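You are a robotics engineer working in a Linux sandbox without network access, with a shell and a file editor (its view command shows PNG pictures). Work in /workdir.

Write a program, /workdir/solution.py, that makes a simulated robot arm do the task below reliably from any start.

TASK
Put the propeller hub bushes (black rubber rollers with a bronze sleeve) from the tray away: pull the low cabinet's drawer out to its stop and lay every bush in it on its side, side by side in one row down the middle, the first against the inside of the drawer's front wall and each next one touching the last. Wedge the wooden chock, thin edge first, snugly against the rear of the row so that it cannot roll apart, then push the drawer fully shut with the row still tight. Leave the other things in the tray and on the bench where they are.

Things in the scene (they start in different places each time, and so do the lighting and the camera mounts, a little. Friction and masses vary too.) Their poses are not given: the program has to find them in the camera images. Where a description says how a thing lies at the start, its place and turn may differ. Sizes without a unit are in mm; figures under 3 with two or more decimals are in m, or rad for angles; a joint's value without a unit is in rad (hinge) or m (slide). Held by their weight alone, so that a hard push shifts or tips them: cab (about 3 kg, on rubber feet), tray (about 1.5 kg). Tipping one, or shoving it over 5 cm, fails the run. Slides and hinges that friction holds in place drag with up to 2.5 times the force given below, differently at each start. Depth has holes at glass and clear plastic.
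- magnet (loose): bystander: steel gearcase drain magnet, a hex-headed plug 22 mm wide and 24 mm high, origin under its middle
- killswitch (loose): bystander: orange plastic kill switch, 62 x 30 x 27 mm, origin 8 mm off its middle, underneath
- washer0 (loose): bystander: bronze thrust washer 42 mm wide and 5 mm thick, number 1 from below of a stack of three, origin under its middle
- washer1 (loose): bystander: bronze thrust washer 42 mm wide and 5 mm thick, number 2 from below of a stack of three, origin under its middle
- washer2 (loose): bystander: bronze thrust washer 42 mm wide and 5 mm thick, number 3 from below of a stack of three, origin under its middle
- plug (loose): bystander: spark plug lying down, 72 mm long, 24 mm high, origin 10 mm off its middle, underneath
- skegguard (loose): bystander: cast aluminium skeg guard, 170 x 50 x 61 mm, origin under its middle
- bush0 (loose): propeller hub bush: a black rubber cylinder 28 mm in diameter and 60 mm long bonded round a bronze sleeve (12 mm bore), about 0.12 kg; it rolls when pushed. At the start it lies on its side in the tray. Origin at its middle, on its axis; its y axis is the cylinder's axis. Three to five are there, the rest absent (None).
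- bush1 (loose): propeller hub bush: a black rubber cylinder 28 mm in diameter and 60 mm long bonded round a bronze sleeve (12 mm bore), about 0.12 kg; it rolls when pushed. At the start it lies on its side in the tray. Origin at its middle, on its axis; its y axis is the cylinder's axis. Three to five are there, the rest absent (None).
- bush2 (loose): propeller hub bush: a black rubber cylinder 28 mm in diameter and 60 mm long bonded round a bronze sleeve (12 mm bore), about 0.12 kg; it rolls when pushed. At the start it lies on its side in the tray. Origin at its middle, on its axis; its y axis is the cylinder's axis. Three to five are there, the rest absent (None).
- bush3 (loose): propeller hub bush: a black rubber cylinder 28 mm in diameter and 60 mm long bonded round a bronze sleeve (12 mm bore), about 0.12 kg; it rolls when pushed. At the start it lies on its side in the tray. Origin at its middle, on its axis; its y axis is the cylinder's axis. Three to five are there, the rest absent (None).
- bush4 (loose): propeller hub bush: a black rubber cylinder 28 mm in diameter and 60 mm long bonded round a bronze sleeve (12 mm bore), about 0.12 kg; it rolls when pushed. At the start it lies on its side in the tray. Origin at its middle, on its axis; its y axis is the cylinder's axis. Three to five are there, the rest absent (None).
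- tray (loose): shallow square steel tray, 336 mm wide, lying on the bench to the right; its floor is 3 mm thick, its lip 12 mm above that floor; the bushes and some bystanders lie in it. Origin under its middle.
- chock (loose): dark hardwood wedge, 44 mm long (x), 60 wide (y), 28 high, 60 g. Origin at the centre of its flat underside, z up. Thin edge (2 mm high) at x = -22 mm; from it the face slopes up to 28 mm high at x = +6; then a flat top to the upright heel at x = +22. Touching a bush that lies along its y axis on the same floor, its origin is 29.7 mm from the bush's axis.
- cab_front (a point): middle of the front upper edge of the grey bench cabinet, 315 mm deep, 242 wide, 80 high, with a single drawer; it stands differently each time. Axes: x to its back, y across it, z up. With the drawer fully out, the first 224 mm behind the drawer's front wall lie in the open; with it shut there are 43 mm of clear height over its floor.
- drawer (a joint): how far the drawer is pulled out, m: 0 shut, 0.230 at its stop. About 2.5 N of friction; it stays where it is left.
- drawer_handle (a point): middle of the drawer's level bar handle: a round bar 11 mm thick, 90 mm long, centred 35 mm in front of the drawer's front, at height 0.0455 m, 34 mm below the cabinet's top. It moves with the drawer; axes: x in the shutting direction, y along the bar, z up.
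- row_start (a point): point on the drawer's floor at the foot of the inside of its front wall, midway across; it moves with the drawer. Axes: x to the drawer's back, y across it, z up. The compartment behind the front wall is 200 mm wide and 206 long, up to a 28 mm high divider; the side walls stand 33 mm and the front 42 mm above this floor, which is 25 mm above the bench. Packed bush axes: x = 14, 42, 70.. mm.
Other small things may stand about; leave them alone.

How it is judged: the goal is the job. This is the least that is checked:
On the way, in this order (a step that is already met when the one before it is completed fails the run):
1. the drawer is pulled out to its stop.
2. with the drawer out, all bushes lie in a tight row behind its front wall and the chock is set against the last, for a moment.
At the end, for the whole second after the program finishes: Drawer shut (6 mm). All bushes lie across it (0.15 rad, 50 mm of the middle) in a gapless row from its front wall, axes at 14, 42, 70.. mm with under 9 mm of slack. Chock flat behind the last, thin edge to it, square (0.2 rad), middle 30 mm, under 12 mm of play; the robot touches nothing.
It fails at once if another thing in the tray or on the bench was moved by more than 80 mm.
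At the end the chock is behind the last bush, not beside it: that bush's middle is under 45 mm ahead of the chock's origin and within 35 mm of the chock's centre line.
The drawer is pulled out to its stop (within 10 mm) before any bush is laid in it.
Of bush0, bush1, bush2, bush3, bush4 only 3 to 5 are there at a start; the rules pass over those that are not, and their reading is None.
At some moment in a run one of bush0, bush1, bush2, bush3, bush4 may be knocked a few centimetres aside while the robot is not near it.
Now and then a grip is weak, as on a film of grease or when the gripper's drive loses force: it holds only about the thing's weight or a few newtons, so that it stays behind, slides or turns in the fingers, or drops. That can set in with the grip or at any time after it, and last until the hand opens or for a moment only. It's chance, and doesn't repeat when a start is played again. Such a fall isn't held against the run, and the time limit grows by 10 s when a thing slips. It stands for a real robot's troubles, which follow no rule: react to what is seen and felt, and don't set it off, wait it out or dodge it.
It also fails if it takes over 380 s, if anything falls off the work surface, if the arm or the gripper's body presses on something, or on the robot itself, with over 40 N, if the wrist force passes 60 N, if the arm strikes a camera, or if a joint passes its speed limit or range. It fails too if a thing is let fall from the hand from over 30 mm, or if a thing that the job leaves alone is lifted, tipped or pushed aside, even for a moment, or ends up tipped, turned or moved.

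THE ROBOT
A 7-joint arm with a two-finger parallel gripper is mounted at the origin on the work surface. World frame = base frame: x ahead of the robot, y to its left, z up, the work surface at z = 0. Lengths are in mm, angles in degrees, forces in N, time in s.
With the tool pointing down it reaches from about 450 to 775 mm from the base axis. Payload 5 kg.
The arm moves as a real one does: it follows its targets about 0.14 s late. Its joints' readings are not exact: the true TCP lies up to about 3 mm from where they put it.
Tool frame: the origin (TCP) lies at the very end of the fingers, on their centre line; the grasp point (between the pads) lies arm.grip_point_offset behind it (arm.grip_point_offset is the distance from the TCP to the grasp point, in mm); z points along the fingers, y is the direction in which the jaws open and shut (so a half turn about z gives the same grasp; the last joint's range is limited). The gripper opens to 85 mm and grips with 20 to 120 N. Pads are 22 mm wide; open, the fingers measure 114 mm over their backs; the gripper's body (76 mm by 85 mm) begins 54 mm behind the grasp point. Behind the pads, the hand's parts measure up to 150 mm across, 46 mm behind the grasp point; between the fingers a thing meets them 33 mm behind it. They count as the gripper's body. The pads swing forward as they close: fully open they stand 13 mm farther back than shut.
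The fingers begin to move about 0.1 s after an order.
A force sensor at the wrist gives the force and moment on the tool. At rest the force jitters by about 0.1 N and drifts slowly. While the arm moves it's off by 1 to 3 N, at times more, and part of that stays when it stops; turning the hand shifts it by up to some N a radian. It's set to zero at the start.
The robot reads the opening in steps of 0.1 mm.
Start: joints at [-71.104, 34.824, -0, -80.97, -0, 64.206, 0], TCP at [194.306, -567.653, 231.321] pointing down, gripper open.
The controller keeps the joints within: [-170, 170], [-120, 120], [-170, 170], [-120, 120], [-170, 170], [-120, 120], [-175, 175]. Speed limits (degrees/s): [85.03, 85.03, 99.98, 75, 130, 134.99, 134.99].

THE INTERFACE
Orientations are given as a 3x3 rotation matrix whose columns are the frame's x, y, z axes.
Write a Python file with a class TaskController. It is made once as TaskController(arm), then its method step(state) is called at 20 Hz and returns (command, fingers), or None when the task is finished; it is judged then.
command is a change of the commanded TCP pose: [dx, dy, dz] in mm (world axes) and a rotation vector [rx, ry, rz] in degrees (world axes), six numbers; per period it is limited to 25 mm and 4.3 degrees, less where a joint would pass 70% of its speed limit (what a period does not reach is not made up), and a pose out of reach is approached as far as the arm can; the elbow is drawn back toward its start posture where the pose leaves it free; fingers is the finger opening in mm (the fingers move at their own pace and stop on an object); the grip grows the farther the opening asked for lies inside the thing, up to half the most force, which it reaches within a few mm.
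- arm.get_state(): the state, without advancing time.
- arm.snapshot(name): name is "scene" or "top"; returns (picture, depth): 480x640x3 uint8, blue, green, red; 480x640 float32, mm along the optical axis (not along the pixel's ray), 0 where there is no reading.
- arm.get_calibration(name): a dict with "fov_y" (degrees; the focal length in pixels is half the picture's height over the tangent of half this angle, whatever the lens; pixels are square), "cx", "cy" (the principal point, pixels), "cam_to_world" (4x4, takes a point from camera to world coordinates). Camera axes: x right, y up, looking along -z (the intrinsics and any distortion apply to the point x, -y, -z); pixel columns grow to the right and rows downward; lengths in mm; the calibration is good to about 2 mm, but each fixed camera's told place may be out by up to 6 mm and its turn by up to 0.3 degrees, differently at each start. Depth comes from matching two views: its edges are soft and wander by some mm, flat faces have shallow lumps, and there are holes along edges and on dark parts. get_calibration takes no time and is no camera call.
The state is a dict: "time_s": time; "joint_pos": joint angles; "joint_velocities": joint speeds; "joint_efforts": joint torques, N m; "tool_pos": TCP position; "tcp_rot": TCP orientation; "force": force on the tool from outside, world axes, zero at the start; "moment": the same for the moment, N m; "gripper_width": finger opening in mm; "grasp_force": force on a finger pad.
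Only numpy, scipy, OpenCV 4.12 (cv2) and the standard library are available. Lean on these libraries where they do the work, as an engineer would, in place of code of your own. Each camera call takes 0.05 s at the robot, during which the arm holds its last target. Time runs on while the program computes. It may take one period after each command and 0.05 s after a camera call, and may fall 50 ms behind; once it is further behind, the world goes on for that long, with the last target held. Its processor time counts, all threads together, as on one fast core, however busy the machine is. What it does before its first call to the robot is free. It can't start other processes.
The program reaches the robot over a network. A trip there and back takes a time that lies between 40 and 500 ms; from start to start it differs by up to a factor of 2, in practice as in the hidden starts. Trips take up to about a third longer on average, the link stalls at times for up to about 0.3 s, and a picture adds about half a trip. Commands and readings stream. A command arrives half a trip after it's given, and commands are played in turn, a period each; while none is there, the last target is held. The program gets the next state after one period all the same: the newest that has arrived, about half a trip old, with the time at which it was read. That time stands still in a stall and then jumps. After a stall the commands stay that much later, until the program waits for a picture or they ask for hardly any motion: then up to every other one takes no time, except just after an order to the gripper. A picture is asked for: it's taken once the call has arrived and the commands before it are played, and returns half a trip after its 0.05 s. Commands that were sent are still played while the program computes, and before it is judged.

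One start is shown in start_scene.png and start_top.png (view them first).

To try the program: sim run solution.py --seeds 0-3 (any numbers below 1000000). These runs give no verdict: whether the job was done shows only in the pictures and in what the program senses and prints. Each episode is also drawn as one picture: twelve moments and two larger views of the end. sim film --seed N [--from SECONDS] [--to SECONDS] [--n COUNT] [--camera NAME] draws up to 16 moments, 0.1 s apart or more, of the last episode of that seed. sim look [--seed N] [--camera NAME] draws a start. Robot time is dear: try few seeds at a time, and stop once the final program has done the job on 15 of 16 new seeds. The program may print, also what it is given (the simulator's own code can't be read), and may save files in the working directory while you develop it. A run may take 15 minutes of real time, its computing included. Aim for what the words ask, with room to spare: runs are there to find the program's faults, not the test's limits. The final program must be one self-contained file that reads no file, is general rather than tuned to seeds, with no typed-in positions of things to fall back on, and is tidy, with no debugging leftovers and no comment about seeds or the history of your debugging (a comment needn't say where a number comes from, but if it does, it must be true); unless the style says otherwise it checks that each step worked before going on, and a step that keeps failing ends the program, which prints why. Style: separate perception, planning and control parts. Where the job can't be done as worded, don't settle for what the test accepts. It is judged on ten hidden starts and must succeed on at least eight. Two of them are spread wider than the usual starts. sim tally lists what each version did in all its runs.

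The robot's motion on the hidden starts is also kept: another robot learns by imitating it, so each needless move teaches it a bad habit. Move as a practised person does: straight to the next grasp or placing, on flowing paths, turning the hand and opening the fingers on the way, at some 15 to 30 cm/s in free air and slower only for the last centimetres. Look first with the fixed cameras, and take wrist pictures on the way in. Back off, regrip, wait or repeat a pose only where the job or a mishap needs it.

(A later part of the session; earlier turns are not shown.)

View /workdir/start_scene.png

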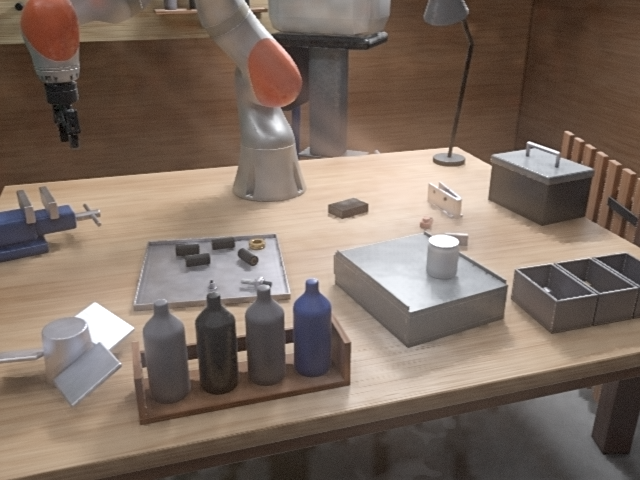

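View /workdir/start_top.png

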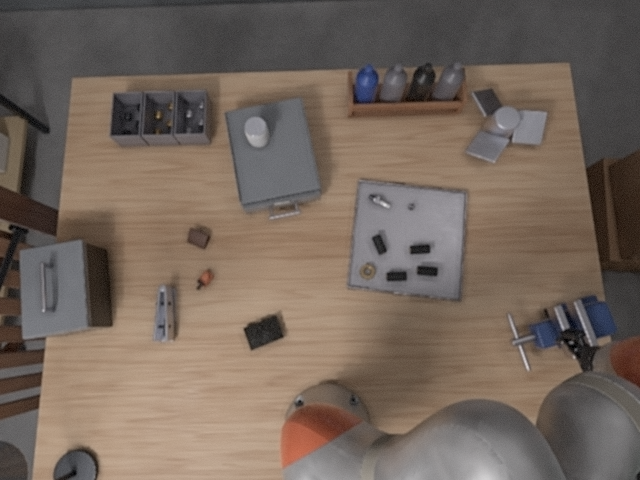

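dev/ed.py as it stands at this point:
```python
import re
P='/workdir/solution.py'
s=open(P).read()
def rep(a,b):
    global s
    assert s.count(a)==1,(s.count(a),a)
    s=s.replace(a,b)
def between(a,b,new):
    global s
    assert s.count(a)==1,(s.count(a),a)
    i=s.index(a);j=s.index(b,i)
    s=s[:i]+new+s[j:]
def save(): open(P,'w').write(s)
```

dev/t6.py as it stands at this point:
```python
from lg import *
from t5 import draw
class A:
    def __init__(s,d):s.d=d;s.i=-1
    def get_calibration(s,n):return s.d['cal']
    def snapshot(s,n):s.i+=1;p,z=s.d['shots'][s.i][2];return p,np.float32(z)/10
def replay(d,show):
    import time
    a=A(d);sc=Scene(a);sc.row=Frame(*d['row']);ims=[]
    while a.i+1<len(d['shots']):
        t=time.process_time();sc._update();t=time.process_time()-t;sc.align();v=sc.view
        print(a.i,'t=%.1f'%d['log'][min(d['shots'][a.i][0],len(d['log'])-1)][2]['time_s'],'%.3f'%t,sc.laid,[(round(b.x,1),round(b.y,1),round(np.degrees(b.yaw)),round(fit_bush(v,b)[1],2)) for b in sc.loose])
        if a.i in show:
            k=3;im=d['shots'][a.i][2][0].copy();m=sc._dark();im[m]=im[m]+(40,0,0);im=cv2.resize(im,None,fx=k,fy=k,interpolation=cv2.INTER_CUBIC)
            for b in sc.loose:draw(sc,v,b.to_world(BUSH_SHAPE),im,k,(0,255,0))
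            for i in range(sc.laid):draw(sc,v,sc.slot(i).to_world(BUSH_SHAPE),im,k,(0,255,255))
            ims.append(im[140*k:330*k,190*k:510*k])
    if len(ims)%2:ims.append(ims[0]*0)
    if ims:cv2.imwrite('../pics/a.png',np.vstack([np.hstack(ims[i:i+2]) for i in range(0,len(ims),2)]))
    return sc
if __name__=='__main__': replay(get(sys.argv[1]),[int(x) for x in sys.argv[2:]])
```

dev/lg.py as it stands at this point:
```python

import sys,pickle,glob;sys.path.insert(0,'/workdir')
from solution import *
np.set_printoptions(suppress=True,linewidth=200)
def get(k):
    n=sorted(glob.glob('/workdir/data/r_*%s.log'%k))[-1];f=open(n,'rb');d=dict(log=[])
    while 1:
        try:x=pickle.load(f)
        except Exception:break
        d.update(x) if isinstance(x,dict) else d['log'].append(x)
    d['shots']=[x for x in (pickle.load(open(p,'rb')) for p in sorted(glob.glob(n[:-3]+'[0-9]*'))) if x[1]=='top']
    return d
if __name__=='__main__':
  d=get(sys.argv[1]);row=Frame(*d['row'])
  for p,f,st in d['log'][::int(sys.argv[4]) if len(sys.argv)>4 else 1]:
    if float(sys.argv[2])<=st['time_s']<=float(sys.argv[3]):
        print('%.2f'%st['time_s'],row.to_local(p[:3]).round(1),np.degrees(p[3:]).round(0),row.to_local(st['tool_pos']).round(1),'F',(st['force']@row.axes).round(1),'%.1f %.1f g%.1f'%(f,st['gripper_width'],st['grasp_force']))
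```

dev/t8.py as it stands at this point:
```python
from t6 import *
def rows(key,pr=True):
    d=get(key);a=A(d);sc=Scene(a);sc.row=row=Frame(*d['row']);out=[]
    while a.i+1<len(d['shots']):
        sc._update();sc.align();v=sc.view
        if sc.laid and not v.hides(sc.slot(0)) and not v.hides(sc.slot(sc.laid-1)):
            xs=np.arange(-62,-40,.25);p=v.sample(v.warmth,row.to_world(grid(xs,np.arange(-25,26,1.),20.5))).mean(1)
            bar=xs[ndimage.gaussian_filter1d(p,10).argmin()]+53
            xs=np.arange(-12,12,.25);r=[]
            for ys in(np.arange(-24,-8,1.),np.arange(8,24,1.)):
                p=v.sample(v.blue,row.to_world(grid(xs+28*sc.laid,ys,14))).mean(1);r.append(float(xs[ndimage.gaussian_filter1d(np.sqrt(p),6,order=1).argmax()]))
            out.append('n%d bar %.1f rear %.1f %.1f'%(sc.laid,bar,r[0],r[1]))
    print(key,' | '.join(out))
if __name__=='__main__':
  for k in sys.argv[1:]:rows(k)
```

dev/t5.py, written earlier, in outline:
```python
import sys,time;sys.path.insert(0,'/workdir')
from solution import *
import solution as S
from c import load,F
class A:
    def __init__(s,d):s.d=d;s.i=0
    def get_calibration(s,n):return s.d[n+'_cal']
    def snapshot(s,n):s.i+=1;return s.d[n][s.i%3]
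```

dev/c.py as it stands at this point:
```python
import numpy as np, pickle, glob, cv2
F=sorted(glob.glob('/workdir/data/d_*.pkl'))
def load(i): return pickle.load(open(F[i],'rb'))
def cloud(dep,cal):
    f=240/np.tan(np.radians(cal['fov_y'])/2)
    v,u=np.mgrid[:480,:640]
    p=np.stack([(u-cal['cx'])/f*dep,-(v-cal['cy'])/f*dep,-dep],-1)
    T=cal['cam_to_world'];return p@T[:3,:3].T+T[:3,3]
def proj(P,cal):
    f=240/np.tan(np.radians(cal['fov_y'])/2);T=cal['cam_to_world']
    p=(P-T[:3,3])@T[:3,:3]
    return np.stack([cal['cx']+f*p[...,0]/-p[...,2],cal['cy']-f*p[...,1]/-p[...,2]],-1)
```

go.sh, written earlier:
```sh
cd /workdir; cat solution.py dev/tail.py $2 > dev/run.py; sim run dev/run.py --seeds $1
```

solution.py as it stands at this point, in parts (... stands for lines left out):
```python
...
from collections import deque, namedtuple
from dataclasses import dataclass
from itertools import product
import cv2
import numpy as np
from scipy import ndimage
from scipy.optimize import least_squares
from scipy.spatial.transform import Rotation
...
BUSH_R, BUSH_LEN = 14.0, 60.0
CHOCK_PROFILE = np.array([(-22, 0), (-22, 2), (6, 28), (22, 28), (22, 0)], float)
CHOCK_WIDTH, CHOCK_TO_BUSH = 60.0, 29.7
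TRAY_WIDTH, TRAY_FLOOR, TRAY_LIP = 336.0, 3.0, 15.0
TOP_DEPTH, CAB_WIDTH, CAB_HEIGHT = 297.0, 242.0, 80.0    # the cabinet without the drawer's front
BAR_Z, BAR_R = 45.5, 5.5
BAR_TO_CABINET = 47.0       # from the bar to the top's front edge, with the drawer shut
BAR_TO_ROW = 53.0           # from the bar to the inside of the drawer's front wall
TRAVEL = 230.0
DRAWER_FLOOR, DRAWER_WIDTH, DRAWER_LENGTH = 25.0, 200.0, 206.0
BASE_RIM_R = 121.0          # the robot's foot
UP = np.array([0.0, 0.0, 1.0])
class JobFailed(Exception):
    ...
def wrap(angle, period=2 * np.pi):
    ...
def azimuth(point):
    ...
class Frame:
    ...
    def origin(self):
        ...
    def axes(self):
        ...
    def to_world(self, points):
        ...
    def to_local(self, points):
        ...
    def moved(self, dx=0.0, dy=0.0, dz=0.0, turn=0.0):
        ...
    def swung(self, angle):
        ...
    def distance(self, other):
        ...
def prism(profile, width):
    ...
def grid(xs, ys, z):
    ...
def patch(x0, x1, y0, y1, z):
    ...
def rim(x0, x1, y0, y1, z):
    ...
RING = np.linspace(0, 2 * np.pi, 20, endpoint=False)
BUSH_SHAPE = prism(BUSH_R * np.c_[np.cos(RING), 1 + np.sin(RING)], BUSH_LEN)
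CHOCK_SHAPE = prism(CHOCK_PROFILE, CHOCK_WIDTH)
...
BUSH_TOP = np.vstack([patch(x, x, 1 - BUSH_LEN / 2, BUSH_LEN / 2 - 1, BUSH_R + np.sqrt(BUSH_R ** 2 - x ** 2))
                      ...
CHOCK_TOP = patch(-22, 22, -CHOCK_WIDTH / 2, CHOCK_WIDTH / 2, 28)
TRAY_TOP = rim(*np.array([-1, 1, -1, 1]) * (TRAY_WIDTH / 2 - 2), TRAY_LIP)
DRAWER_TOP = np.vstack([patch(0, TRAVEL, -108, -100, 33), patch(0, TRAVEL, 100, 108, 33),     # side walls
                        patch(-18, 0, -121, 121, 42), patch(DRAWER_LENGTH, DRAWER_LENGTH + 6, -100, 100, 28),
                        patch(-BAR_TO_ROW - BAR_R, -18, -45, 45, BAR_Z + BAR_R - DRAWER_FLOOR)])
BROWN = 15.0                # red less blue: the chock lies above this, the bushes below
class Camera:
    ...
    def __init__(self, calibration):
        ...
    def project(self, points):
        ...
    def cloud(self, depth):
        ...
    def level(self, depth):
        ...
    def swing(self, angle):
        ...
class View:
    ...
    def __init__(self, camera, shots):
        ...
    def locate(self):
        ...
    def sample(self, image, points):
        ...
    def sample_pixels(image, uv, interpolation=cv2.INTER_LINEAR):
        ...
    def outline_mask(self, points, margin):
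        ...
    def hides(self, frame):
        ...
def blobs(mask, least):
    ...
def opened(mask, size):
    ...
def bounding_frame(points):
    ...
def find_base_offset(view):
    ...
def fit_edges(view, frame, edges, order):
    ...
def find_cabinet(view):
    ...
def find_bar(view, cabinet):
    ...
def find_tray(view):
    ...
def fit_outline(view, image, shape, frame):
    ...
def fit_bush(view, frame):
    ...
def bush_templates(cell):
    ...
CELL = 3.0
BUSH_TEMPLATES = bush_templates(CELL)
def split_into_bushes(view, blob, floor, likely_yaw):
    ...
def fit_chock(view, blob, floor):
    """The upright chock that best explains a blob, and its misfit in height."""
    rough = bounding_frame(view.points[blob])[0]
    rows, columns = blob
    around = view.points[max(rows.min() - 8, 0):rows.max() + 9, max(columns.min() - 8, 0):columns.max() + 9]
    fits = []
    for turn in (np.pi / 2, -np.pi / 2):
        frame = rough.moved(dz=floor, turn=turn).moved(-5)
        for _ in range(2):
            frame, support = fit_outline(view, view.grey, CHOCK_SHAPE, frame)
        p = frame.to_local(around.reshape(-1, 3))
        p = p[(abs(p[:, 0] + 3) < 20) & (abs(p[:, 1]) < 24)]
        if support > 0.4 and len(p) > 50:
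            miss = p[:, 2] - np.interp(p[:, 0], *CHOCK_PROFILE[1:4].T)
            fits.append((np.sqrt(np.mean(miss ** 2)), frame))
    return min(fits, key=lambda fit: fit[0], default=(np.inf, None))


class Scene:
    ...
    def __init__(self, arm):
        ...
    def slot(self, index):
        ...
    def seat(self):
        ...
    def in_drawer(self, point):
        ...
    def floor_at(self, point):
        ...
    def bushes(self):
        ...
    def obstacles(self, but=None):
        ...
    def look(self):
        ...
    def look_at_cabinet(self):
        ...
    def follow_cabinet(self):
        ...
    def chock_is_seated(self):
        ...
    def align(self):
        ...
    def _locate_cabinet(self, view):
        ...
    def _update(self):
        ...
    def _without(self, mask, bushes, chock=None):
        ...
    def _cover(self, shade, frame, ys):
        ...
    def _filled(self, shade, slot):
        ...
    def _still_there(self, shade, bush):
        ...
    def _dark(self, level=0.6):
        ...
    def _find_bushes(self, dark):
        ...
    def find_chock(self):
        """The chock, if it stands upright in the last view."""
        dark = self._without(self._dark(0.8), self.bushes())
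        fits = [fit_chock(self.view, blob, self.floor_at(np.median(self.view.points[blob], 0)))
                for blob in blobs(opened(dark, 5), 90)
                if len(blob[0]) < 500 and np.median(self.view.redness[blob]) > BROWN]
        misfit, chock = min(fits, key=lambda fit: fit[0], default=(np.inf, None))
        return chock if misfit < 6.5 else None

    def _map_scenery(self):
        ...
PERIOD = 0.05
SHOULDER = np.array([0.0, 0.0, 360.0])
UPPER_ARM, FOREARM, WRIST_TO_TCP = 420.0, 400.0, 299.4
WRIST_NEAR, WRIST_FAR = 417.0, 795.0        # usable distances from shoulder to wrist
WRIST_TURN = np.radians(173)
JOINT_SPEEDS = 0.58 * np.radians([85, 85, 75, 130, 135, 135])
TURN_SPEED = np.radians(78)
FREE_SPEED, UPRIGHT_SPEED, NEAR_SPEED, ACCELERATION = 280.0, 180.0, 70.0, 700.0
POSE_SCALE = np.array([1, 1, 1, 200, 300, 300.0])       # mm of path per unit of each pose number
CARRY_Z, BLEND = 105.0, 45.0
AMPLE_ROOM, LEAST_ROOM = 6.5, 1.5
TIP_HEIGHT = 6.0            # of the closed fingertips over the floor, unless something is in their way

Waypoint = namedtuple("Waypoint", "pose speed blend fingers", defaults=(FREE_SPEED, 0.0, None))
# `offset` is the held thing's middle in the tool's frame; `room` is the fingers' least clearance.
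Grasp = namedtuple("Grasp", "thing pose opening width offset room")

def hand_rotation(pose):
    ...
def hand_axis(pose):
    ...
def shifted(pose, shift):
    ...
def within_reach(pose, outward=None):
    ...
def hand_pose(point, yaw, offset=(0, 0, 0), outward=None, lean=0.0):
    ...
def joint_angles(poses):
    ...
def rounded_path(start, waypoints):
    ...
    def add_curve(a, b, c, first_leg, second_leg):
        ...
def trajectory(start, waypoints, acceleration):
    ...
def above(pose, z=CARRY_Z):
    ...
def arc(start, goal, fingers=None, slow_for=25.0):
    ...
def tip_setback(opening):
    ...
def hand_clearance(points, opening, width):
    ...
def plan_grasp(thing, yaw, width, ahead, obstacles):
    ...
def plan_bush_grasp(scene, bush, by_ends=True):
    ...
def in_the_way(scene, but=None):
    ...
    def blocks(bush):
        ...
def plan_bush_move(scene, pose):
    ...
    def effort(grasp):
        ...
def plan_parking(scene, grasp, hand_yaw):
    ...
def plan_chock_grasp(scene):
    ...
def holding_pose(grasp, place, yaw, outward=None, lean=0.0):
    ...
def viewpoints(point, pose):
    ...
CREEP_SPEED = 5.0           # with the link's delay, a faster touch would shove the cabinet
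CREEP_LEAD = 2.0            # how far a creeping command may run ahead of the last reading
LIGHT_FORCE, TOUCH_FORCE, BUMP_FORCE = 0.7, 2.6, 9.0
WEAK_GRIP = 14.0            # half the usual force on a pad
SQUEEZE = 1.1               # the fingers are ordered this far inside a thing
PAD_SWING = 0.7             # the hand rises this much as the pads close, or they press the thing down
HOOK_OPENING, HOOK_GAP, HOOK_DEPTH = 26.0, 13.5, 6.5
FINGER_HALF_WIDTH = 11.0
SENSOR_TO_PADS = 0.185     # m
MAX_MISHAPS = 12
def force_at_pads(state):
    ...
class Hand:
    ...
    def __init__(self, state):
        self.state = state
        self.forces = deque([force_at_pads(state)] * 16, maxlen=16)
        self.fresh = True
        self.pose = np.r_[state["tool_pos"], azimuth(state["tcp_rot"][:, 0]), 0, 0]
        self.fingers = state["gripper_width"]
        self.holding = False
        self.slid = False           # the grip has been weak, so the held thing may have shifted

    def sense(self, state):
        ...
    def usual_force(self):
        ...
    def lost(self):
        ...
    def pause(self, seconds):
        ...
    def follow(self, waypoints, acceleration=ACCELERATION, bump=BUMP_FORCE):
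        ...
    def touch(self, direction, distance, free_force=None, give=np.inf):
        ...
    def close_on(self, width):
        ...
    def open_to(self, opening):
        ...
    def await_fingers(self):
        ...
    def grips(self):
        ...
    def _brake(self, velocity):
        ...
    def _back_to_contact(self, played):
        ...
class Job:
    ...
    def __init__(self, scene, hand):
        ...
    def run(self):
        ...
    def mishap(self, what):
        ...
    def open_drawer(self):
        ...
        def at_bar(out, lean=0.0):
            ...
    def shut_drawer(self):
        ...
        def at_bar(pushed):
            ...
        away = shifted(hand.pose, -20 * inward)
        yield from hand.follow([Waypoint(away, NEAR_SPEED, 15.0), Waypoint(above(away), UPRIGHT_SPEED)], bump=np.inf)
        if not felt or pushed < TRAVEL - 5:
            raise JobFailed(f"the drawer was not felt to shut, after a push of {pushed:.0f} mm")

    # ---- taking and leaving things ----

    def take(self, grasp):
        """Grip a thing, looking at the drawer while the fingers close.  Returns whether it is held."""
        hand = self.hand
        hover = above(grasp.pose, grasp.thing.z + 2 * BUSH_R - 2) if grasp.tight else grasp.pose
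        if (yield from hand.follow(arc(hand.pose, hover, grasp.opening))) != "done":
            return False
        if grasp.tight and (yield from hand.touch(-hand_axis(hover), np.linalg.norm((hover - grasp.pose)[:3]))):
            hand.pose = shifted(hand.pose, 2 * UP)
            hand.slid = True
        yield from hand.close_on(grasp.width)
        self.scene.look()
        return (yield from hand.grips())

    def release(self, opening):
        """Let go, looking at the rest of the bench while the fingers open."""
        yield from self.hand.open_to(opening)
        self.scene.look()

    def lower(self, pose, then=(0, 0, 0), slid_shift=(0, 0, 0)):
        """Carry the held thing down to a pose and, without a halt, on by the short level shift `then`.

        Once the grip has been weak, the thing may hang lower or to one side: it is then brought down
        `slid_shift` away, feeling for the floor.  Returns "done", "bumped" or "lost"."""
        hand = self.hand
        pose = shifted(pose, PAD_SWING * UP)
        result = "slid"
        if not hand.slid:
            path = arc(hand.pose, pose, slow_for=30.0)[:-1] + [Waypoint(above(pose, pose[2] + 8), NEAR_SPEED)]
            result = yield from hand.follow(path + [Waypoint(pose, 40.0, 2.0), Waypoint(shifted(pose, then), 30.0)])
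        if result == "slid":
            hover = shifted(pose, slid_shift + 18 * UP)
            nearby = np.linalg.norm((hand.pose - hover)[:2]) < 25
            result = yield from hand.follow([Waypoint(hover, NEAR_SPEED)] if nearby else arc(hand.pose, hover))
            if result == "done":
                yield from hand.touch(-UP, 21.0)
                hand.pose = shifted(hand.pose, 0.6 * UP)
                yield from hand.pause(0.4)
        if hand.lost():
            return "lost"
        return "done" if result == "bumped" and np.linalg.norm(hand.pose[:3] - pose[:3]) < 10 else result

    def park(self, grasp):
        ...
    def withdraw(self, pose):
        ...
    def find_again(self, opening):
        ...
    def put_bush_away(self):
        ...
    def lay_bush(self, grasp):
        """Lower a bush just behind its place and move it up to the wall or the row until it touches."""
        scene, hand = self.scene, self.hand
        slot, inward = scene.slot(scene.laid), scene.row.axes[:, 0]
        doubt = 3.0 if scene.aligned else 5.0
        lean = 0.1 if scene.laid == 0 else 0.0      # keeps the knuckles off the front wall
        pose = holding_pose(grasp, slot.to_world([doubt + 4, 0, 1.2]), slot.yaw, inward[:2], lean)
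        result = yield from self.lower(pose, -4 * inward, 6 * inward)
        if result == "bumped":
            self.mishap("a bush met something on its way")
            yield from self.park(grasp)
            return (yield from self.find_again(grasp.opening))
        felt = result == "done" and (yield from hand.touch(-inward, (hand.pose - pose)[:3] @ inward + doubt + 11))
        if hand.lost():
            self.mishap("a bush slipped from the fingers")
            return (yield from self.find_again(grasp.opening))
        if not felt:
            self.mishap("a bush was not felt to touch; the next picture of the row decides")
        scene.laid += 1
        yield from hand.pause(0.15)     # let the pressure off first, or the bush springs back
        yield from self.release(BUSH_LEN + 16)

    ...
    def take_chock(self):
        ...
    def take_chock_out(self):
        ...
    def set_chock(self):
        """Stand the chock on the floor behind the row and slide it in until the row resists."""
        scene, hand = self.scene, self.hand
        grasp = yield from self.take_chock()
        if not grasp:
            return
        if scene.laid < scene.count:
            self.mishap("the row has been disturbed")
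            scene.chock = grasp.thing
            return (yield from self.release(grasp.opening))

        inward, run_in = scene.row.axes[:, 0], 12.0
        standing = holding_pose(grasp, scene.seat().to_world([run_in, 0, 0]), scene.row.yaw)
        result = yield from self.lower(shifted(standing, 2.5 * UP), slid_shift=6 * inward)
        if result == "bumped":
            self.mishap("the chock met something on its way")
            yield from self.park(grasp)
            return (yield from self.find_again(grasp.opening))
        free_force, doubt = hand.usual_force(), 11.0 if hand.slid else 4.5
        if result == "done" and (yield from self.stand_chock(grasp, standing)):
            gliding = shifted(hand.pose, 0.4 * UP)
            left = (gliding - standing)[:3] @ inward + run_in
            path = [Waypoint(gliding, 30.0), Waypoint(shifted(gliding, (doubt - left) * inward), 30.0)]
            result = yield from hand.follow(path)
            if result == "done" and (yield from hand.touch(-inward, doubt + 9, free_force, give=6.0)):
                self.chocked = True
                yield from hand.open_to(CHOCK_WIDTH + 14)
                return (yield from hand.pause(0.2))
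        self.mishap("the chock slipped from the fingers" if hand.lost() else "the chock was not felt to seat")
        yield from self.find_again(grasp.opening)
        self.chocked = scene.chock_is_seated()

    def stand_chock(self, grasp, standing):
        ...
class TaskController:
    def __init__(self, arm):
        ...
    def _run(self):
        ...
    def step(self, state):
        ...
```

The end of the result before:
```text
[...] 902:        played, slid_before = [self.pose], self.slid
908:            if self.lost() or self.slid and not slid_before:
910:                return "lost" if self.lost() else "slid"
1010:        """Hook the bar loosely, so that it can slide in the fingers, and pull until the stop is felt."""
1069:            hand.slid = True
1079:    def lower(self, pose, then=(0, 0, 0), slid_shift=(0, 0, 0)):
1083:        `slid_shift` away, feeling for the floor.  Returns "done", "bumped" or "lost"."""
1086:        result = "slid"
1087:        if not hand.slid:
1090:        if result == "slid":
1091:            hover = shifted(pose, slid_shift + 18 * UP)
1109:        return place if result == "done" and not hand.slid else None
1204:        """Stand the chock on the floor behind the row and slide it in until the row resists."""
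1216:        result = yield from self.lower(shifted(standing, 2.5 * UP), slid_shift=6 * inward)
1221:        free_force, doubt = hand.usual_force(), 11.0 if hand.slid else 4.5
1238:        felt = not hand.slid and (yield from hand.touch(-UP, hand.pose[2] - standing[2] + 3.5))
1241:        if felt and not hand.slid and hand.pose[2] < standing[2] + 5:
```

```bash
cd /workdir/dev; python3 - <<'E'
from ed import *
between("    def take(self, grasp):","    def release(",'''    def take(self, grasp):
        """Grip a thing, looking at the drawer while the fingers close.  Returns whether it is held.

        Where there is little room, the fingers feel their way down past the neighbours."""
        hand = self.hand
        tight = grasp.room < TIGHT_ROOM
        hover = above(grasp.pose, grasp.thing.z + 34 - tip_setback(grasp.opening)) if tight else grasp.pose
        if (yield from hand.follow(arc(hand.pose, hover, grasp.opening))) != "done":
            return False
        blocked = tight and (yield from hand.touch(-hand_axis(hover), np.linalg.norm((hover - grasp.pose)[:3])))
        if blocked:
            hand.pose = shifted(hand.pose, 3 * UP)
        yield from hand.close_on(grasp.width)
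        self.scene.look()
        held = yield from hand.grips()
        hand.slid = held and blocked
        return held

''')
rep("AMPLE_ROOM, LEAST_ROOM = 6.5, 1.5","AMPLE_ROOM, TIGHT_ROOM, LEAST_ROOM = 6.5, 4.0, 1.0")
rep("# the grip has been weak, so the held thing may have shifted","# the held thing may not be where it should be in the fingers")
save()
s=open('tail.py').read()
s+='''
_lb=Job.lay_bush
def _lb2(s,g):
    k=s.scene.laid;al=s.scene.aligned;r=yield from _lb(s,g)
    if s.scene.laid==k+1:
        c=s.hand.pose[:3]+hand_rotation(s.hand.pose).apply(g.offset)
        e=s.scene.slot(k).to_local(c)[0]
        open('/workdir/data/err.txt','a').write('%.0f %d %d %.1f %.0f %.0f %.2f\\n'%(s.scene.cabinet.x,k,al or s.scene.aligned,np.degrees(g.pose[3]),g.thing.x,g.thing.y,e))
        print('(e%.1f)'%e,end='')
    return r
Job.lay_bush=_lb2
_lc=Scene._locate_cabinet
def _lc2(s,v): _lc(s,v);print(' bar %.1f'%-s.drawer_out,end=';')
Scene._locate_cabinet=_lc2
'''
open('tail.py','w').write(s)
E
bash go.sh 4-7 <(echo "MAX_MISHAPS=5")
```

```text
seed 4: ran (61.28 s, 0.22 s of it while the program computed)
  peaks (forces smoothed over 0.04 s; joint_speed as a share of its limit): {'wrist_N': 20.08, 'joint_speed': 0.57}
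  printed:
    645045; bar -0.5; 7s out 2.8; n 3 cab 708 143 dx 2.5; 15s down 14.2; 19s out 16.3;(e-1.3) align 0.24 deg; 30s out 4.5;(e-1.5) 39s out 7.5;(e-4.5) 48s down 1.9; 49s out 7.1; 57s in 4.6;Done: 3 bushes laid and chocked, drawer shut.
     peaks [10, 12, 12, 11, 13, 19, 3, 18]
seed 5: ran (55.73 s, 0.28 s of it while the program computed)
  peaks (forces smoothed over 0.04 s; joint_speed as a share of its limit): {'wrist_N': 19.06, 'joint_speed': 0.57}
  printed:
    644904; bar 0.2; 7s out 4.4; n 4 cab 686 127 dx 0.8; 15s out 5.3;(e-0.3) align 0.23 deg; 23s out -0.6;(e3.6) 30s out -1.7;(e4.7) 37s out 2.7;(e0.3) 44s down 2.0; 45s out 3.6; 52s in 4.6;Done: 4 bushes laid and chocked, drawer shut.
     peaks [10, 10, 6, 10, 6, 20, 3, 15]
seed 6: ran (3.05 s, 0.22 s of it while the program computed)
  peaks (forces smoothed over 0.04 s; joint_speed as a share of its limit): {'wrist_N': 0.02, 'joint_speed': 0.0}
  printed:
    645107; bar 0.6;Stopped: the chock is not in view.
     peaks []
seed 7: ran (67.71 s, 0.21 s of it while the program computed)
  peaks (forces smoothed over 0.04 s; joint_speed as a share of its limit): {'wrist_N': 19.94, 'joint_speed': 0.54}
  printed:
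    645065; bar -1.0; 6s out 6.8; n 5 cab 624 108 dx -1.3; 15s out 2.6;(e2.4) align -0.22 deg; 22s out MISS 10.3;24.8 s: a bush was not felt to touch; the next picture of the row decides
    (e-7.2) 32s out 2.4;(e0.6) 40s out -2.0; look11 laid 4 loose 1 -> 1 [72.0] []
    (e5.0)
     grasp [ 429. -432.   15.] room 6.3 76.0 [-2.  0. -2.] True
     48s out 2.1;(e0.9) 56s down 1.7; 58s out -1.9; 64s in 4.7;Done: 5 bushes laid and chocked, drawer shut.
     peaks [9, 11, 2, 6, 12, 6, 21, 3, 12]
seed 4 drawn, picture: /workdir/pics/film_27_4.png
seed 5 drawn, picture: /workdir/pics/film_27_5.png
seed 7 drawn, picture: /workdir/pics/film_27_7.png
4 run
```

```bash
cd /workdir/dev; cat > t12.py <<'E'
from t6 import *
import solution as S
d=get(sys.argv[1]);a=A(d);sc=Scene.__new__(Scene)
o=S.fit_chock
def f(v,b,fl):
    r=o(v,b,fl);print(len(b[0]),r);return r
S.fit_chock=f
try:sc.__init__(a)
except Exception as e:print(e)
v=sc.view;m=sc._dark(.8)
for b in blobs(opened(m,5),20):print('blob',len(b[0]),np.median(v.points[b],0),np.median(v.redness[b]),np.median(v.grey[b]))
im=d['shots'][0][2][0][170:330,120:300];z=cv2.applyColorMap((v.height*6).clip(0,255).astype('u1'),cv2.COLORMAP_TURBO)[170:330,120:300]
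cv2.imwrite('../pics/a.png',cv2.resize(np.hstack([im,z,im*m[170:330,120:300,None]]),None,fx=3.5,fy=3.5))
E
python3 t12.py 645107; python3 lg.py 645065 19 25 3; python3 t8.py 645045 644904 645065
```

View /workdir/pics/a.png

```text
202 (np.float64(1.5747215231702218), Frame(x=np.float64(576.8192502466493), y=np.float64(406.5862291749341), z=np.float64(0.0), yaw=np.float64(2.912155910600591)))
372 (np.float64(28.68469304157258), Frame(x=np.float64(320.04242895183893), y=np.float64(496.93263873208343), z=np.float64(0.0), yaw=np.float64(-1.202392253288833)))
163 (inf, None)
blob 48 [694.84955   89.25215   37.472454] 11.499996 90.30434
blob 221 [ 655.476   -202.58131   26.80154] 6.0 50.734337
blob 200 [ 614.2547   -304.7594     25.108324] 4.333336 48.4605
blob 202 [569.8358   405.71814   23.803547] 27.0 60.458336
blob 199 [ 516.73956  -357.1843     25.717594] 4.0 46.254
blob 203 [ 442.44687  -256.23373    24.767738] 3.666668 47.096336
19.04 [ 163.4 -348.9  -21.2] [-67.   0.   0.] [ 163.3 -348.9   -4.3] F [ 0.4 -0.1 -0.5] 76.0 76.0 g0.0
19.19 [ 163.4 -348.9  -20.5] [-67.   0.   0.] [ 163.3 -348.9  -14.7] F [ 0.6 -0.3 -1.2] 58.9 76.0 g0.0
19.55 [ 163.4 -348.9  -17.1] [-67.   0.   0.] [ 163.3 -348.9  -20. ] F [-4.7  1.8 14.2] 58.9 59.5 g31.9
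19.70 [ 163.4 -348.9    0.8] [-67.   0.   0.] [ 163.4 -348.9  -20.1] F [ 0.1  0.  -1.7] 58.9 59.4 g28.5
19.85 [ 163.4 -348.9   27.5] [-67.   0.   0.] [ 163.2 -348.7  -13.8] F [ 0.4  0.7 -2.5] 58.9 59.4 g28.6
20.00 [ 162.7 -346.9   53.9] [-67.   0.   0.] [ 163.3 -348.8    5.3] F [-0.1  0.2 -1.6] 58.9 59.4 g28.6
20.15 [ 158.  -332.5   75.5] [-64.   0.   0.] [ 163.4 -348.7   30.7] F [0.3 1.7 0.2] 58.9 59.4 g28.6
20.30 [ 147.5 -300.5   80. ] [-57.   0.   0.] [ 162.  -344.4   56.3] F [-0.4 -1.1  0.6] 58.9 59.4 g28.6
20.45 [ 134.6 -261.1   80. ] [-48.   0.   0.] [ 156.4 -327.    74.4] F [-0.2 -2.3  0.1] 58.9 59.4 g28.5
20.60 [ 121.7 -221.7   80. ] [-40.   0.   0.] [ 146.  -294.7   79.2] F [ 1.  -1.1 -0.7] 58.9 59.4 g28.5
20.75 [ 108.8 -182.3   80. ] [-31.   0.   0.] [ 133.6 -256.3   79.8] F [ 0.3  0.4 -1.1] 58.9 59.4 g28.5
20.90 [  95.9 -142.9   80. ] [-23.   0.   0.] [ 120.7 -216.9   79.9] F [-0.4  2.2 -0.3] 58.9 59.4 g28.5
21.05 [  83.1 -103.4   80. ] [-14.   0.   0.] [ 108.3 -179.    80. ] F [ 0.2 -0.9 -1.3] 58.9 59.4 g28.5
21.20 [ 70.2 -64.   80. ] [-5.  0.  0.] [  95.6 -140.1   80. ] F [ 0.5 -0.6 -1.4] 58.9 59.4 g27.1
21.35 [ 58.2 -27.5  79.4] [2. 0. 0.] [  82.8 -100.7   80. ] F [-0.1  1.9 -1. ] 58.9 59.4 g27.0
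21.50 [51.  -5.6 63.9] [7. 0. 0.] [ 70.  -61.5  80. ] F [-2.   1.4  0.2] 58.9 59.4 g27.0
21.65 [49.2 -0.1 40.4] [8. 0. 0.] [ 58.8 -27.4  76.8] F [-0.9  2.4 -0.3] 58.9 59.4 g27.0
21.80 [49.2 -0.  27.9] [8. 0. 0.] [52.1 -7.6 60.7] F [-1.6  1.3 -0.7] 58.9 59.4 g27.0
21.95 [49.2  0.  17.5] [8. 0. 0.] [49.7 -1.2 40.8] F [-2.2  1.7 -2.4] 58.9 59.4 g27.0
22.10 [49.2 -0.   9.1] [8. 0. 0.] [49.2 -0.1 27.7] F [-1.1  0.3 -0.7] 58.9 59.4 g27.0
22.25 [48.8 -0.   3.3] [8. 0. 0.] [49.2 -0.  17.1] F [-0.8  0.5 -1.2] 58.9 59.4 g27.0
22.40 [45.2  0.   2.7] [8. 0. 0.] [49.2  0.   9.1] F [-0.7  0.4 -1. ] 58.9 59.4 g27.0
22.55 [45.2  0.   2.7] [8. 0. 0.] [47.8  0.   4.1] F [-1.3  0.6 -1.2] 58.9 59.4 g27.0
22.70 [44.4  0.   2.7] [8. 0. 0.] [45.7  0.   2.9] F [-1.1  0.7 -1.3] 58.9 59.4 g27.0
22.85 [43.7  0.   2.7] [8. 0. 0.] [45.1  0.   2.7] F [-1.1  1.  -1.1] 58.9 59.4 g27.0
23.00 [42.9  0.   2.7] [8. 0. 0.] [44.4 -0.   2.7] F [-1.3  0.6 -1.2] 58.9 59.4 g27.0
23.15 [42.2  0.   2.7] [8. 0. 0.] [43.8  0.   2.7] F [ 1.   0.6 -0.6] 58.9 59.4 g27.0
23.30 [41.4  0.   2.7] [8. 0. 0.] [43.1  0.   2.8] F [ 0.9  0.5 -0.1] 58.9 59.4 g27.0
23.45 [40.7  0.   2.7] [8. 0. 0.] [42.4  0.   2.8] F [ 0.9  0.5 -0.2] 58.9 59.4 g26.8
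23.60 [39.9  0.   2.7] [8. 0. 0.] [41.6  0.   2.8] F [0.9 0.5 0.2] 58.9 59.4 g26.5
23.75 [39.2  0.   2.7] [8. 0. 0.] [40.9 -0.   2.8] F [1.  0.4 0.1] 58.9 59.4 g26.3
23.90 [38.4  0.   2.7] [8. 0. 0.] [40.1 -0.   2.8] F [ 1.   0.3 -0.2] 58.9 59.4 g26.1
24.05 [37.7  0.   2.7] [8. 0. 0.] [39.4 -0.   2.8] F [0.8 0.2 0. ] 58.9 59.4 g25.9
24.20 [36.9  0.   2.7] [8. 0. 0.] [38.6 -0.   2.8] F [ 1.  -0.1  0.2] 58.9 59.4 g25.8
24.35 [36.2  0.   2.7] [8. 0. 0.] [37.9 -0.   2.8] F [0.8 0.1 0.2] 58.9 59.4 g25.6
24.50 [35.4  0.   2.7] [8. 0. 0.] [37.1 -0.   2.8] F [ 0.6  0.  -0.1] 58.9 59.4 g25.4
24.65 [34.9  0.   2.7] [8. 0. 0.] [36.3 -0.   2.8] F [ 0.6  0.1 -0.1] 58.9 59.4 g25.2
24.80 [34.9  0.   2.7] [8. 0. 0.] [35.6 -0.   2.8] F [ 0.5 -0.2 -0. ] 58.9 59.4 g26.9
24.95 [34.9  0.   2.7] [8. 0. 0.] [35.2 -0.   2.8] F [ 0.8 -0.2 -0.1] 76.0 59.4 g27.0
645045 n1 bar -4.0 rear -4.0 -4.0 | n2 bar -4.0 rear -4.2 -4.2 | n3 bar -4.2 rear -4.0 -3.8
644904 n1 bar -2.2 rear -2.5 -2.5 | n2 bar -2.2 rear -2.8 -2.2 | n3 bar -2.0 rear -1.8 -2.0 | n4 bar -2.2 rear -1.2 -1.0
645065 n1 bar -2.2 rear -1.2 -1.8 | n2 bar -2.2 rear -1.2 -1.2 | n3 bar -2.0 rear -1.2 -1.5 | n4 bar -2.2 rear -1.0 -1.0
```

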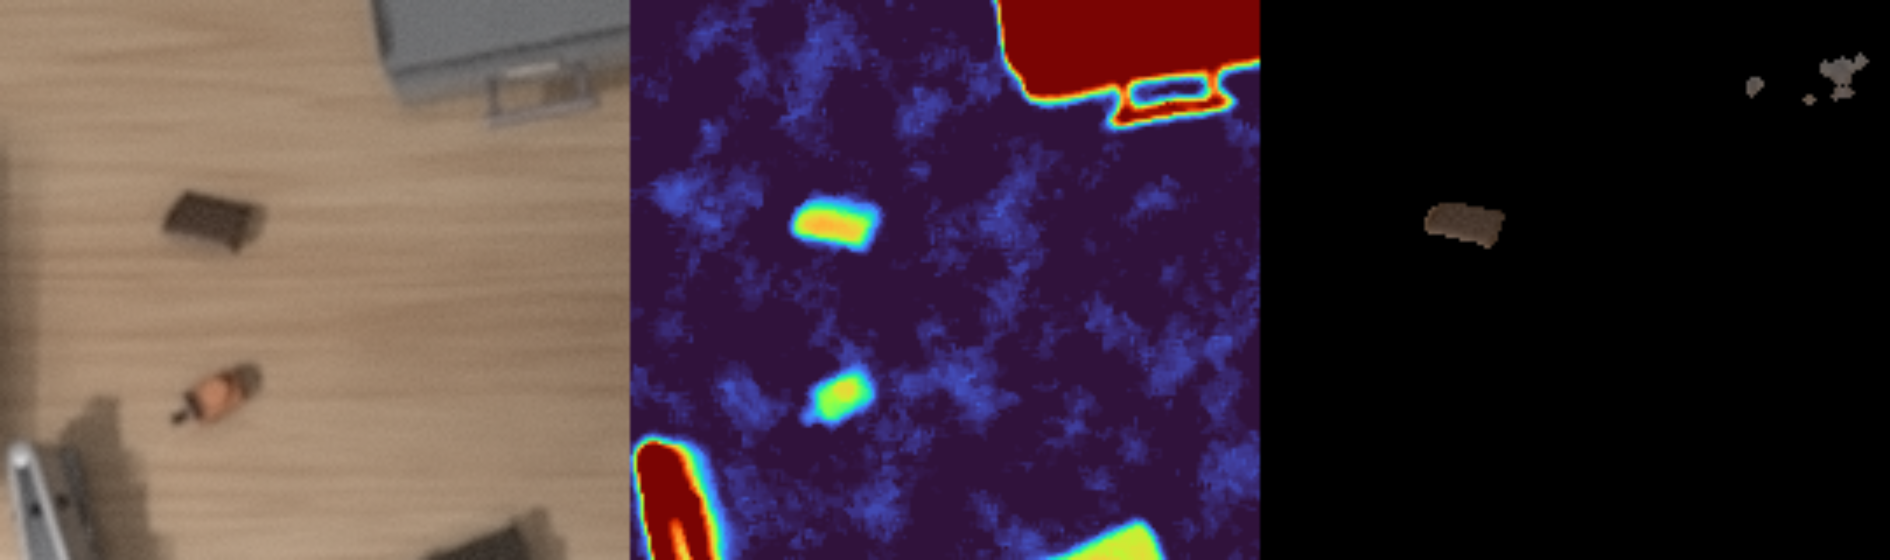

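```bash
cd /workdir/dev; sort -s -k1,1 ../data/err.txt; cat > t13.py <<'E'
from t6 import *
import t5, solution as S
from c import load
def go(a):
    sc=Scene(a);v=sc.view;sc.scenery[:]=False
    b=min(blobs(opened(sc._dark(.8),5),90),key=lambda b:np.linalg.norm(np.median(v.points[b],0)-sc.chock.origin))
    rough=bounding_frame(v.points[b])[0];o=''
    for turn in (np.pi/2,-np.pi/2):
        f=rough.moved(turn=turn).moved(-5)
        for _ in range(2):f,q=fit_outline(v,v.grey,CHOCK_SHAPE,f)
        p=f.to_local(v.points.reshape(-1,3));p=p[(abs(p[:,0]+3)<20)&(abs(p[:,1])<24)&(abs(p[:,2])<60)]
        o+=' sup %.2f mis %.1f yaw %.0f|'%(q,np.sqrt(np.mean((p[:,2]-np.interp(p[:,0],*CHOCK_PROFILE[1:4].T))**2)),np.degrees(f.yaw))
    print(o)
go(A(get('645107')))
for i in range(12):go(t5.A(load(i)))
E
python3 t13.py
```

```text
624 0 0 8.0 419 -219 2.37
624 1 1 -67.1 613 -244 -7.25
624 2 1 -71.7 406 -315 0.60
624 3 1 94.8 382 -411 5.03
624 4 1 -50.0 426 -431 0.93
686 0 0 27.3 482 -228 -0.31
686 1 1 82.5 559 -164 3.61
686 2 1 96.8 570 -231 4.74
686 3 1 -8.9 455 -315 0.33
708 0 0 -28.2 610 -245 -1.29
708 1 1 -17.5 458 -321 -1.52
708 2 1 96.0 587 -362 -4.47
 sup 0.42 mis 1.6 yaw 167| sup 0.44 mis 9.4 yaw -12|
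 sup 0.45 mis 7.9 yaw 177| sup 0.78 mis 2.1 yaw -24|
 sup 0.07 mis 13.3 yaw 128| sup 0.49 mis 2.0 yaw -52|
 sup 0.32 mis 15.8 yaw 149| sup 0.81 mis 2.7 yaw -31|
 sup 0.89 mis 3.1 yaw 34| sup 0.30 mis 11.9 yaw -145|
 sup 0.87 mis 2.9 yaw 20| sup 0.76 mis 10.7 yaw -161|
 sup 0.92 mis 2.8 yaw 149| sup 0.70 mis 11.0 yaw -31|
 sup 0.76 mis 2.4 yaw 159| sup 0.08 mis 11.4 yaw -21|
 sup 0.61 mis 7.4 yaw 78| sup 0.96 mis 1.8 yaw -103|
 sup 0.69 mis 7.1 yaw 63| sup 0.91 mis 1.9 yaw -117|
 sup 0.49 mis 1.9 yaw 166| sup 0.47 mis 9.4 yaw -13|
 sup 0.58 mis 9.0 yaw 90| sup 0.96 mis 2.2 yaw -92|
 sup 0.81 mis 2.0 yaw 23| sup 0.64 mis 12.7 yaw -157|
```

```bash
cd /workdir/dev; python3 - <<'E'
from ed import *
rep("if support > 0.4 and len(p) > 50:","if support > 0.15 and len(p) > 50:")
rep("misfit < 6.5","misfit < 6")
rep("doubt = 3.0 if scene.aligned else 5.0","doubt = 4.5 if scene.aligned else 6.0       # how far its place in the fingers may be out")
rep("slot.to_world([doubt + 4, 0, 1.2])","slot.to_world([doubt + 5, 0, 1.0])")
between("        result = yield from self.lower(pose, -4","        scene.laid += 1",'''        result = yield from self.lower(pose, -5 * inward, 4 * inward)
        if result == "bumped":
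            self.mishap("a bush met something on its way")
            yield from self.park(grasp)
            return (yield from self.find_again(grasp.opening))
        if result == "done":
            left = (hand.pose - pose)[:3] @ inward + doubt + 5
            felt = yield from hand.touch(-inward, left + 8, give=4.0)
        if hand.lost():
            self.mishap("a bush slipped from the fingers")
            return (yield from self.find_again(grasp.opening))
        if not felt:
            self.mishap("a bush was not felt to touch firmly; the next picture of the row decides")
''')
rep("""        if hand.lost():
            self.mishap("a bush slipped""","""        if result == "lost" or hand.lost():
            self.mishap("a bush slipped""")
rep("11.0 if hand.slid else 4.5","11.0 if hand.slid else 5.5")
save()
E
cat > audit.py <<'E'

_sd=Job.shut_drawer
def _sd2(s):
    yield from _sd(s)
    sc,h=s.scene,s.hand;t=h.state['time_s'];c0=sc.cabinet
    yield from s.withdraw(viewpoints(sc.cabinet.origin,h.pose)[0]);yield from h.pause(.3)
    sc.look_at_cabinet();print(' T=%.0f cabmove'%t,c0.to_local(sc.cabinet.origin)[:2].round(1),'%.1f'%np.degrees(sc.cabinet.yaw-c0.yaw),end=';')
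    row=sc.row;inward=row.axes[:,0]
    at=lambda o,l=0:hand_pose(row.to_world([TRAVEL-o-BAR_TO_ROW,0,BAR_Z-25]),row.yaw-np.pi/2,(0,0,-HOOK_DEPTH),inward[:2],l)
    ps=[at(*x) for x in zip(np.linspace(0,TRAVEL-1,7),(-.14,-.1,-.05,0,0,0,0))]
    yield from h.follow(arc(h.pose,ps[0],HOOK_OPENING));h.fingers=HOOK_GAP;yield from h.pause(.4)
    yield from h.follow([Waypoint(p,90.,15.) for p in ps[1:]],60.,bump=30);yield from h.pause(.3)
    yield from s.withdraw(viewpoints(sc.cabinet.origin,h.pose)[0]);yield from h.pause(.3)
    sc.chock=None;sc.look();c=sc.find_chock()
    print(' AUDIT laid',sc.laid,'chock',c and (sc.seat().to_local(c.origin)[:2].round(1),round(np.degrees(wrap(c.yaw-row.yaw)),1)))
    v=sc.view;im=v.sample(_SH[-1][2][0],row.to_world(grid(np.arange(230,-70,-.6),np.arange(125,-125,-.6),14)))
    for x in [28*i for i in range(sc.count+1)]+[28*sc.count+37.7]:
        for u in(130,280):cv2.line(im,(u,int((230-x)/.6)),(u+10,int((230-x)/.6)),(0,0,255))
    cv2.imwrite('/workdir/data/audit_%d_%.0f.png'%(_t.time(),c0.x),im)
Job.shut_drawer=_sd2
MAX_MISHAPS=6
E
cat > sheet.py <<'E'
import glob,cv2,numpy as np,sys
F=sorted(glob.glob('/workdir/data/audit_*.png'))[-int(sys.argv[1]):];ims=[]
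for f in F:
    im=cv2.imread(f);cv2.putText(im,f[-7:-4],(5,25),0,.8,(0,255,0),2);ims.append(im)
while len(ims)%4:ims.append(ims[0]*0)
cv2.imwrite('/workdir/pics/a.png',np.vstack([np.hstack(ims[i:i+4]) for i in range(0,len(ims),4)]))
E
bash go.sh 6,8,9,10 dev/audit.py; python3 sheet.py 4
```

View /workdir/pics/a.png

```text
seed 6: ran (137.72 s, 0.29 s of it while the program computed)
  peaks (forces smoothed over 0.04 s; joint_speed as a share of its limit): {'wrist_N': 18.51, 'joint_speed': 0.57}
  printed:
    846282; bar 0.6; 7s out 5.1; n 4 cab 705 126 dx 0.1; 15s out 3.8;(e2.2) align -0.35 deg; 23s out MISS 12.8;26.3 s: a bush was not felt to touch firmly; the next picture of the row decides
    (e-8.2) look8 laid 0 loose 1 -> 2 [555.2, 0.0] [([157.0, 69.0], 6)]
    34.6 s: a bush met something on its way
     look10 laid 0 loose 2 -> 3 [0.0, 120.2, 0.0] [([157.0, 69.0], 6)]
    43.3 s: a bush is missing
    
     grasp [624. 182.  35.] room 5.0 44.0 [-0.  0. -4.] False
    52.0 s: missed a bush
     look16 laid 0 loose 2 -> 3 [390.0, 0.0, 0.0] [([30.0, -1.0], 1)]
     look18 laid 0 loose 3 -> 4 [0.0, 0.0, 0.0, 139.5] [([30.0, -1.0], 1), ([151.0, 69.0], 5)]
     63s out 4.3;(e0.2)
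     grasp [619. 181.  31.] room 6.4 44.0 [-0.  0. -8.] False
    67.9 s: a bush has to be set aside first
     78s out 4.1;(e0.4) 86s out 4.3;(e0.2) 94s out 1.6;(e2.9) 104s down MISS 21.0;110.9 s: the chock has shifted in the fingers
     113s out 7.1; 121s in 4.3; bar 0.2; T=123 cabmove [-0.4 -0.2] 0.0; AUDIT laid 4 chock None
    Done: 4 bushes laid and chocked, drawer shut.
     peaks [9, 11, 0, 12, 10, 9, 11, 1, 4, 17]
seed 8: ran (77.89 s, 0.31 s of it while the program computed)
  peaks (forces smoothed over 0.04 s; joint_speed as a share of its limit): {'wrist_N': 21.96, 'joint_speed': 0.58}
  printed:
    846140; bar -0.2; 7s out 4.6; n 3 cab 695 47 dx 0.7; 15s out 5.2;(e0.8) look6 laid 0 loose 1 -> 2 [519.1, 0.0] [([58.0, 73.0], 3)]
     23s out 1.8;(e4.2)
     grasp [516.  76.  31.] room 6.5 44.0 [-0.  0. -8.] False
    27.8 s: a bush has to be set aside first
     align 0.06 deg; 37s out 3.9; look12 laid 2 loose 1 -> 1 [3.1] []
    (e0.6) 45s out 2.4;(e2.1) 54s down 2.1; 55s out -0.6; 61s in 4.6; bar -0.5; T=64 cabmove [ 0.9 -0.1] 0.1; AUDIT laid 3 chock None
    Done: 3 bushes laid and chocked, drawer shut.
     peaks [11, 12, 12, 11, 11, 18, 4, 19]
seed 9: ran (70.49 s, 0.36 s of it while the program computed)
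  peaks (forces smoothed over 0.04 s; joint_speed as a share of its limit): {'wrist_N': 19.34, 'joint_speed': 0.57}
  printed:
    846033; bar 0.2; 7s out 4.3; n 3 cab 718 87 dx 1.0; 16s out 6.0;(e-0.0) align 0.15 deg;21.9 s: a bush slipped from the fingers
     look7 laid 1 loose 1 -> 2 [0.0, 134.0] []
     30s out 1.7;(e2.8) 38s out -0.9;(e5.4) 46s down 2.4; 48s out -1.5; 54s in 4.6; bar 1.2; T=56 cabmove [-0.2 -4.1] 0.1; AUDIT laid 3 chock None
    Done: 3 bushes laid and chocked, drawer shut.
     peaks [9, 12, 11, 8, 19, 3, 17]
seed 10: ran (71.36 s, 0.15 s of it while the program computed)
  peaks (forces smoothed over 0.04 s; joint_speed as a share of its limit): {'wrist_N': 25.4, 'joint_speed': 0.57}
  printed:
    846212; bar -0.3; 7s out 7.6; n 4 cab 675 34 dx -2.1; 16s out 3.5;(e2.5)
     grasp [ 425. -231.   12.] room 6.5 76.0 [-2.  0. -5.] True
     look6 laid 1 loose 2 -> 2 [37.9, 0.0] []
     align 0.05 deg; 24s out -0.0;(e4.5) 31s out 1.1;(e3.4)
     grasp [ 663. -246.   15.] room 5.1 76.0 [-2.  0. -2.] True
     38s out 0.5;(e4.0) 46s down 2.3; 48s out 1.2; 54s in 4.7; bar -0.4; T=57 cabmove [0.  0.1] 0.0; AUDIT laid 4 chock None
    Done: 4 bushes laid and chocked, drawer shut.
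     peaks [10, 11, 9, 11, 8, 26, 3, 17]
seed 6 drawn, picture: /workdir/pics/film_31_6.png
seed 8 drawn, picture: /workdir/pics/film_31_8.png
seed 9 drawn, picture: /workdir/pics/film_31_9.png
seed 10 drawn, picture: /workdir/pics/film_31_10.png
4 run
```

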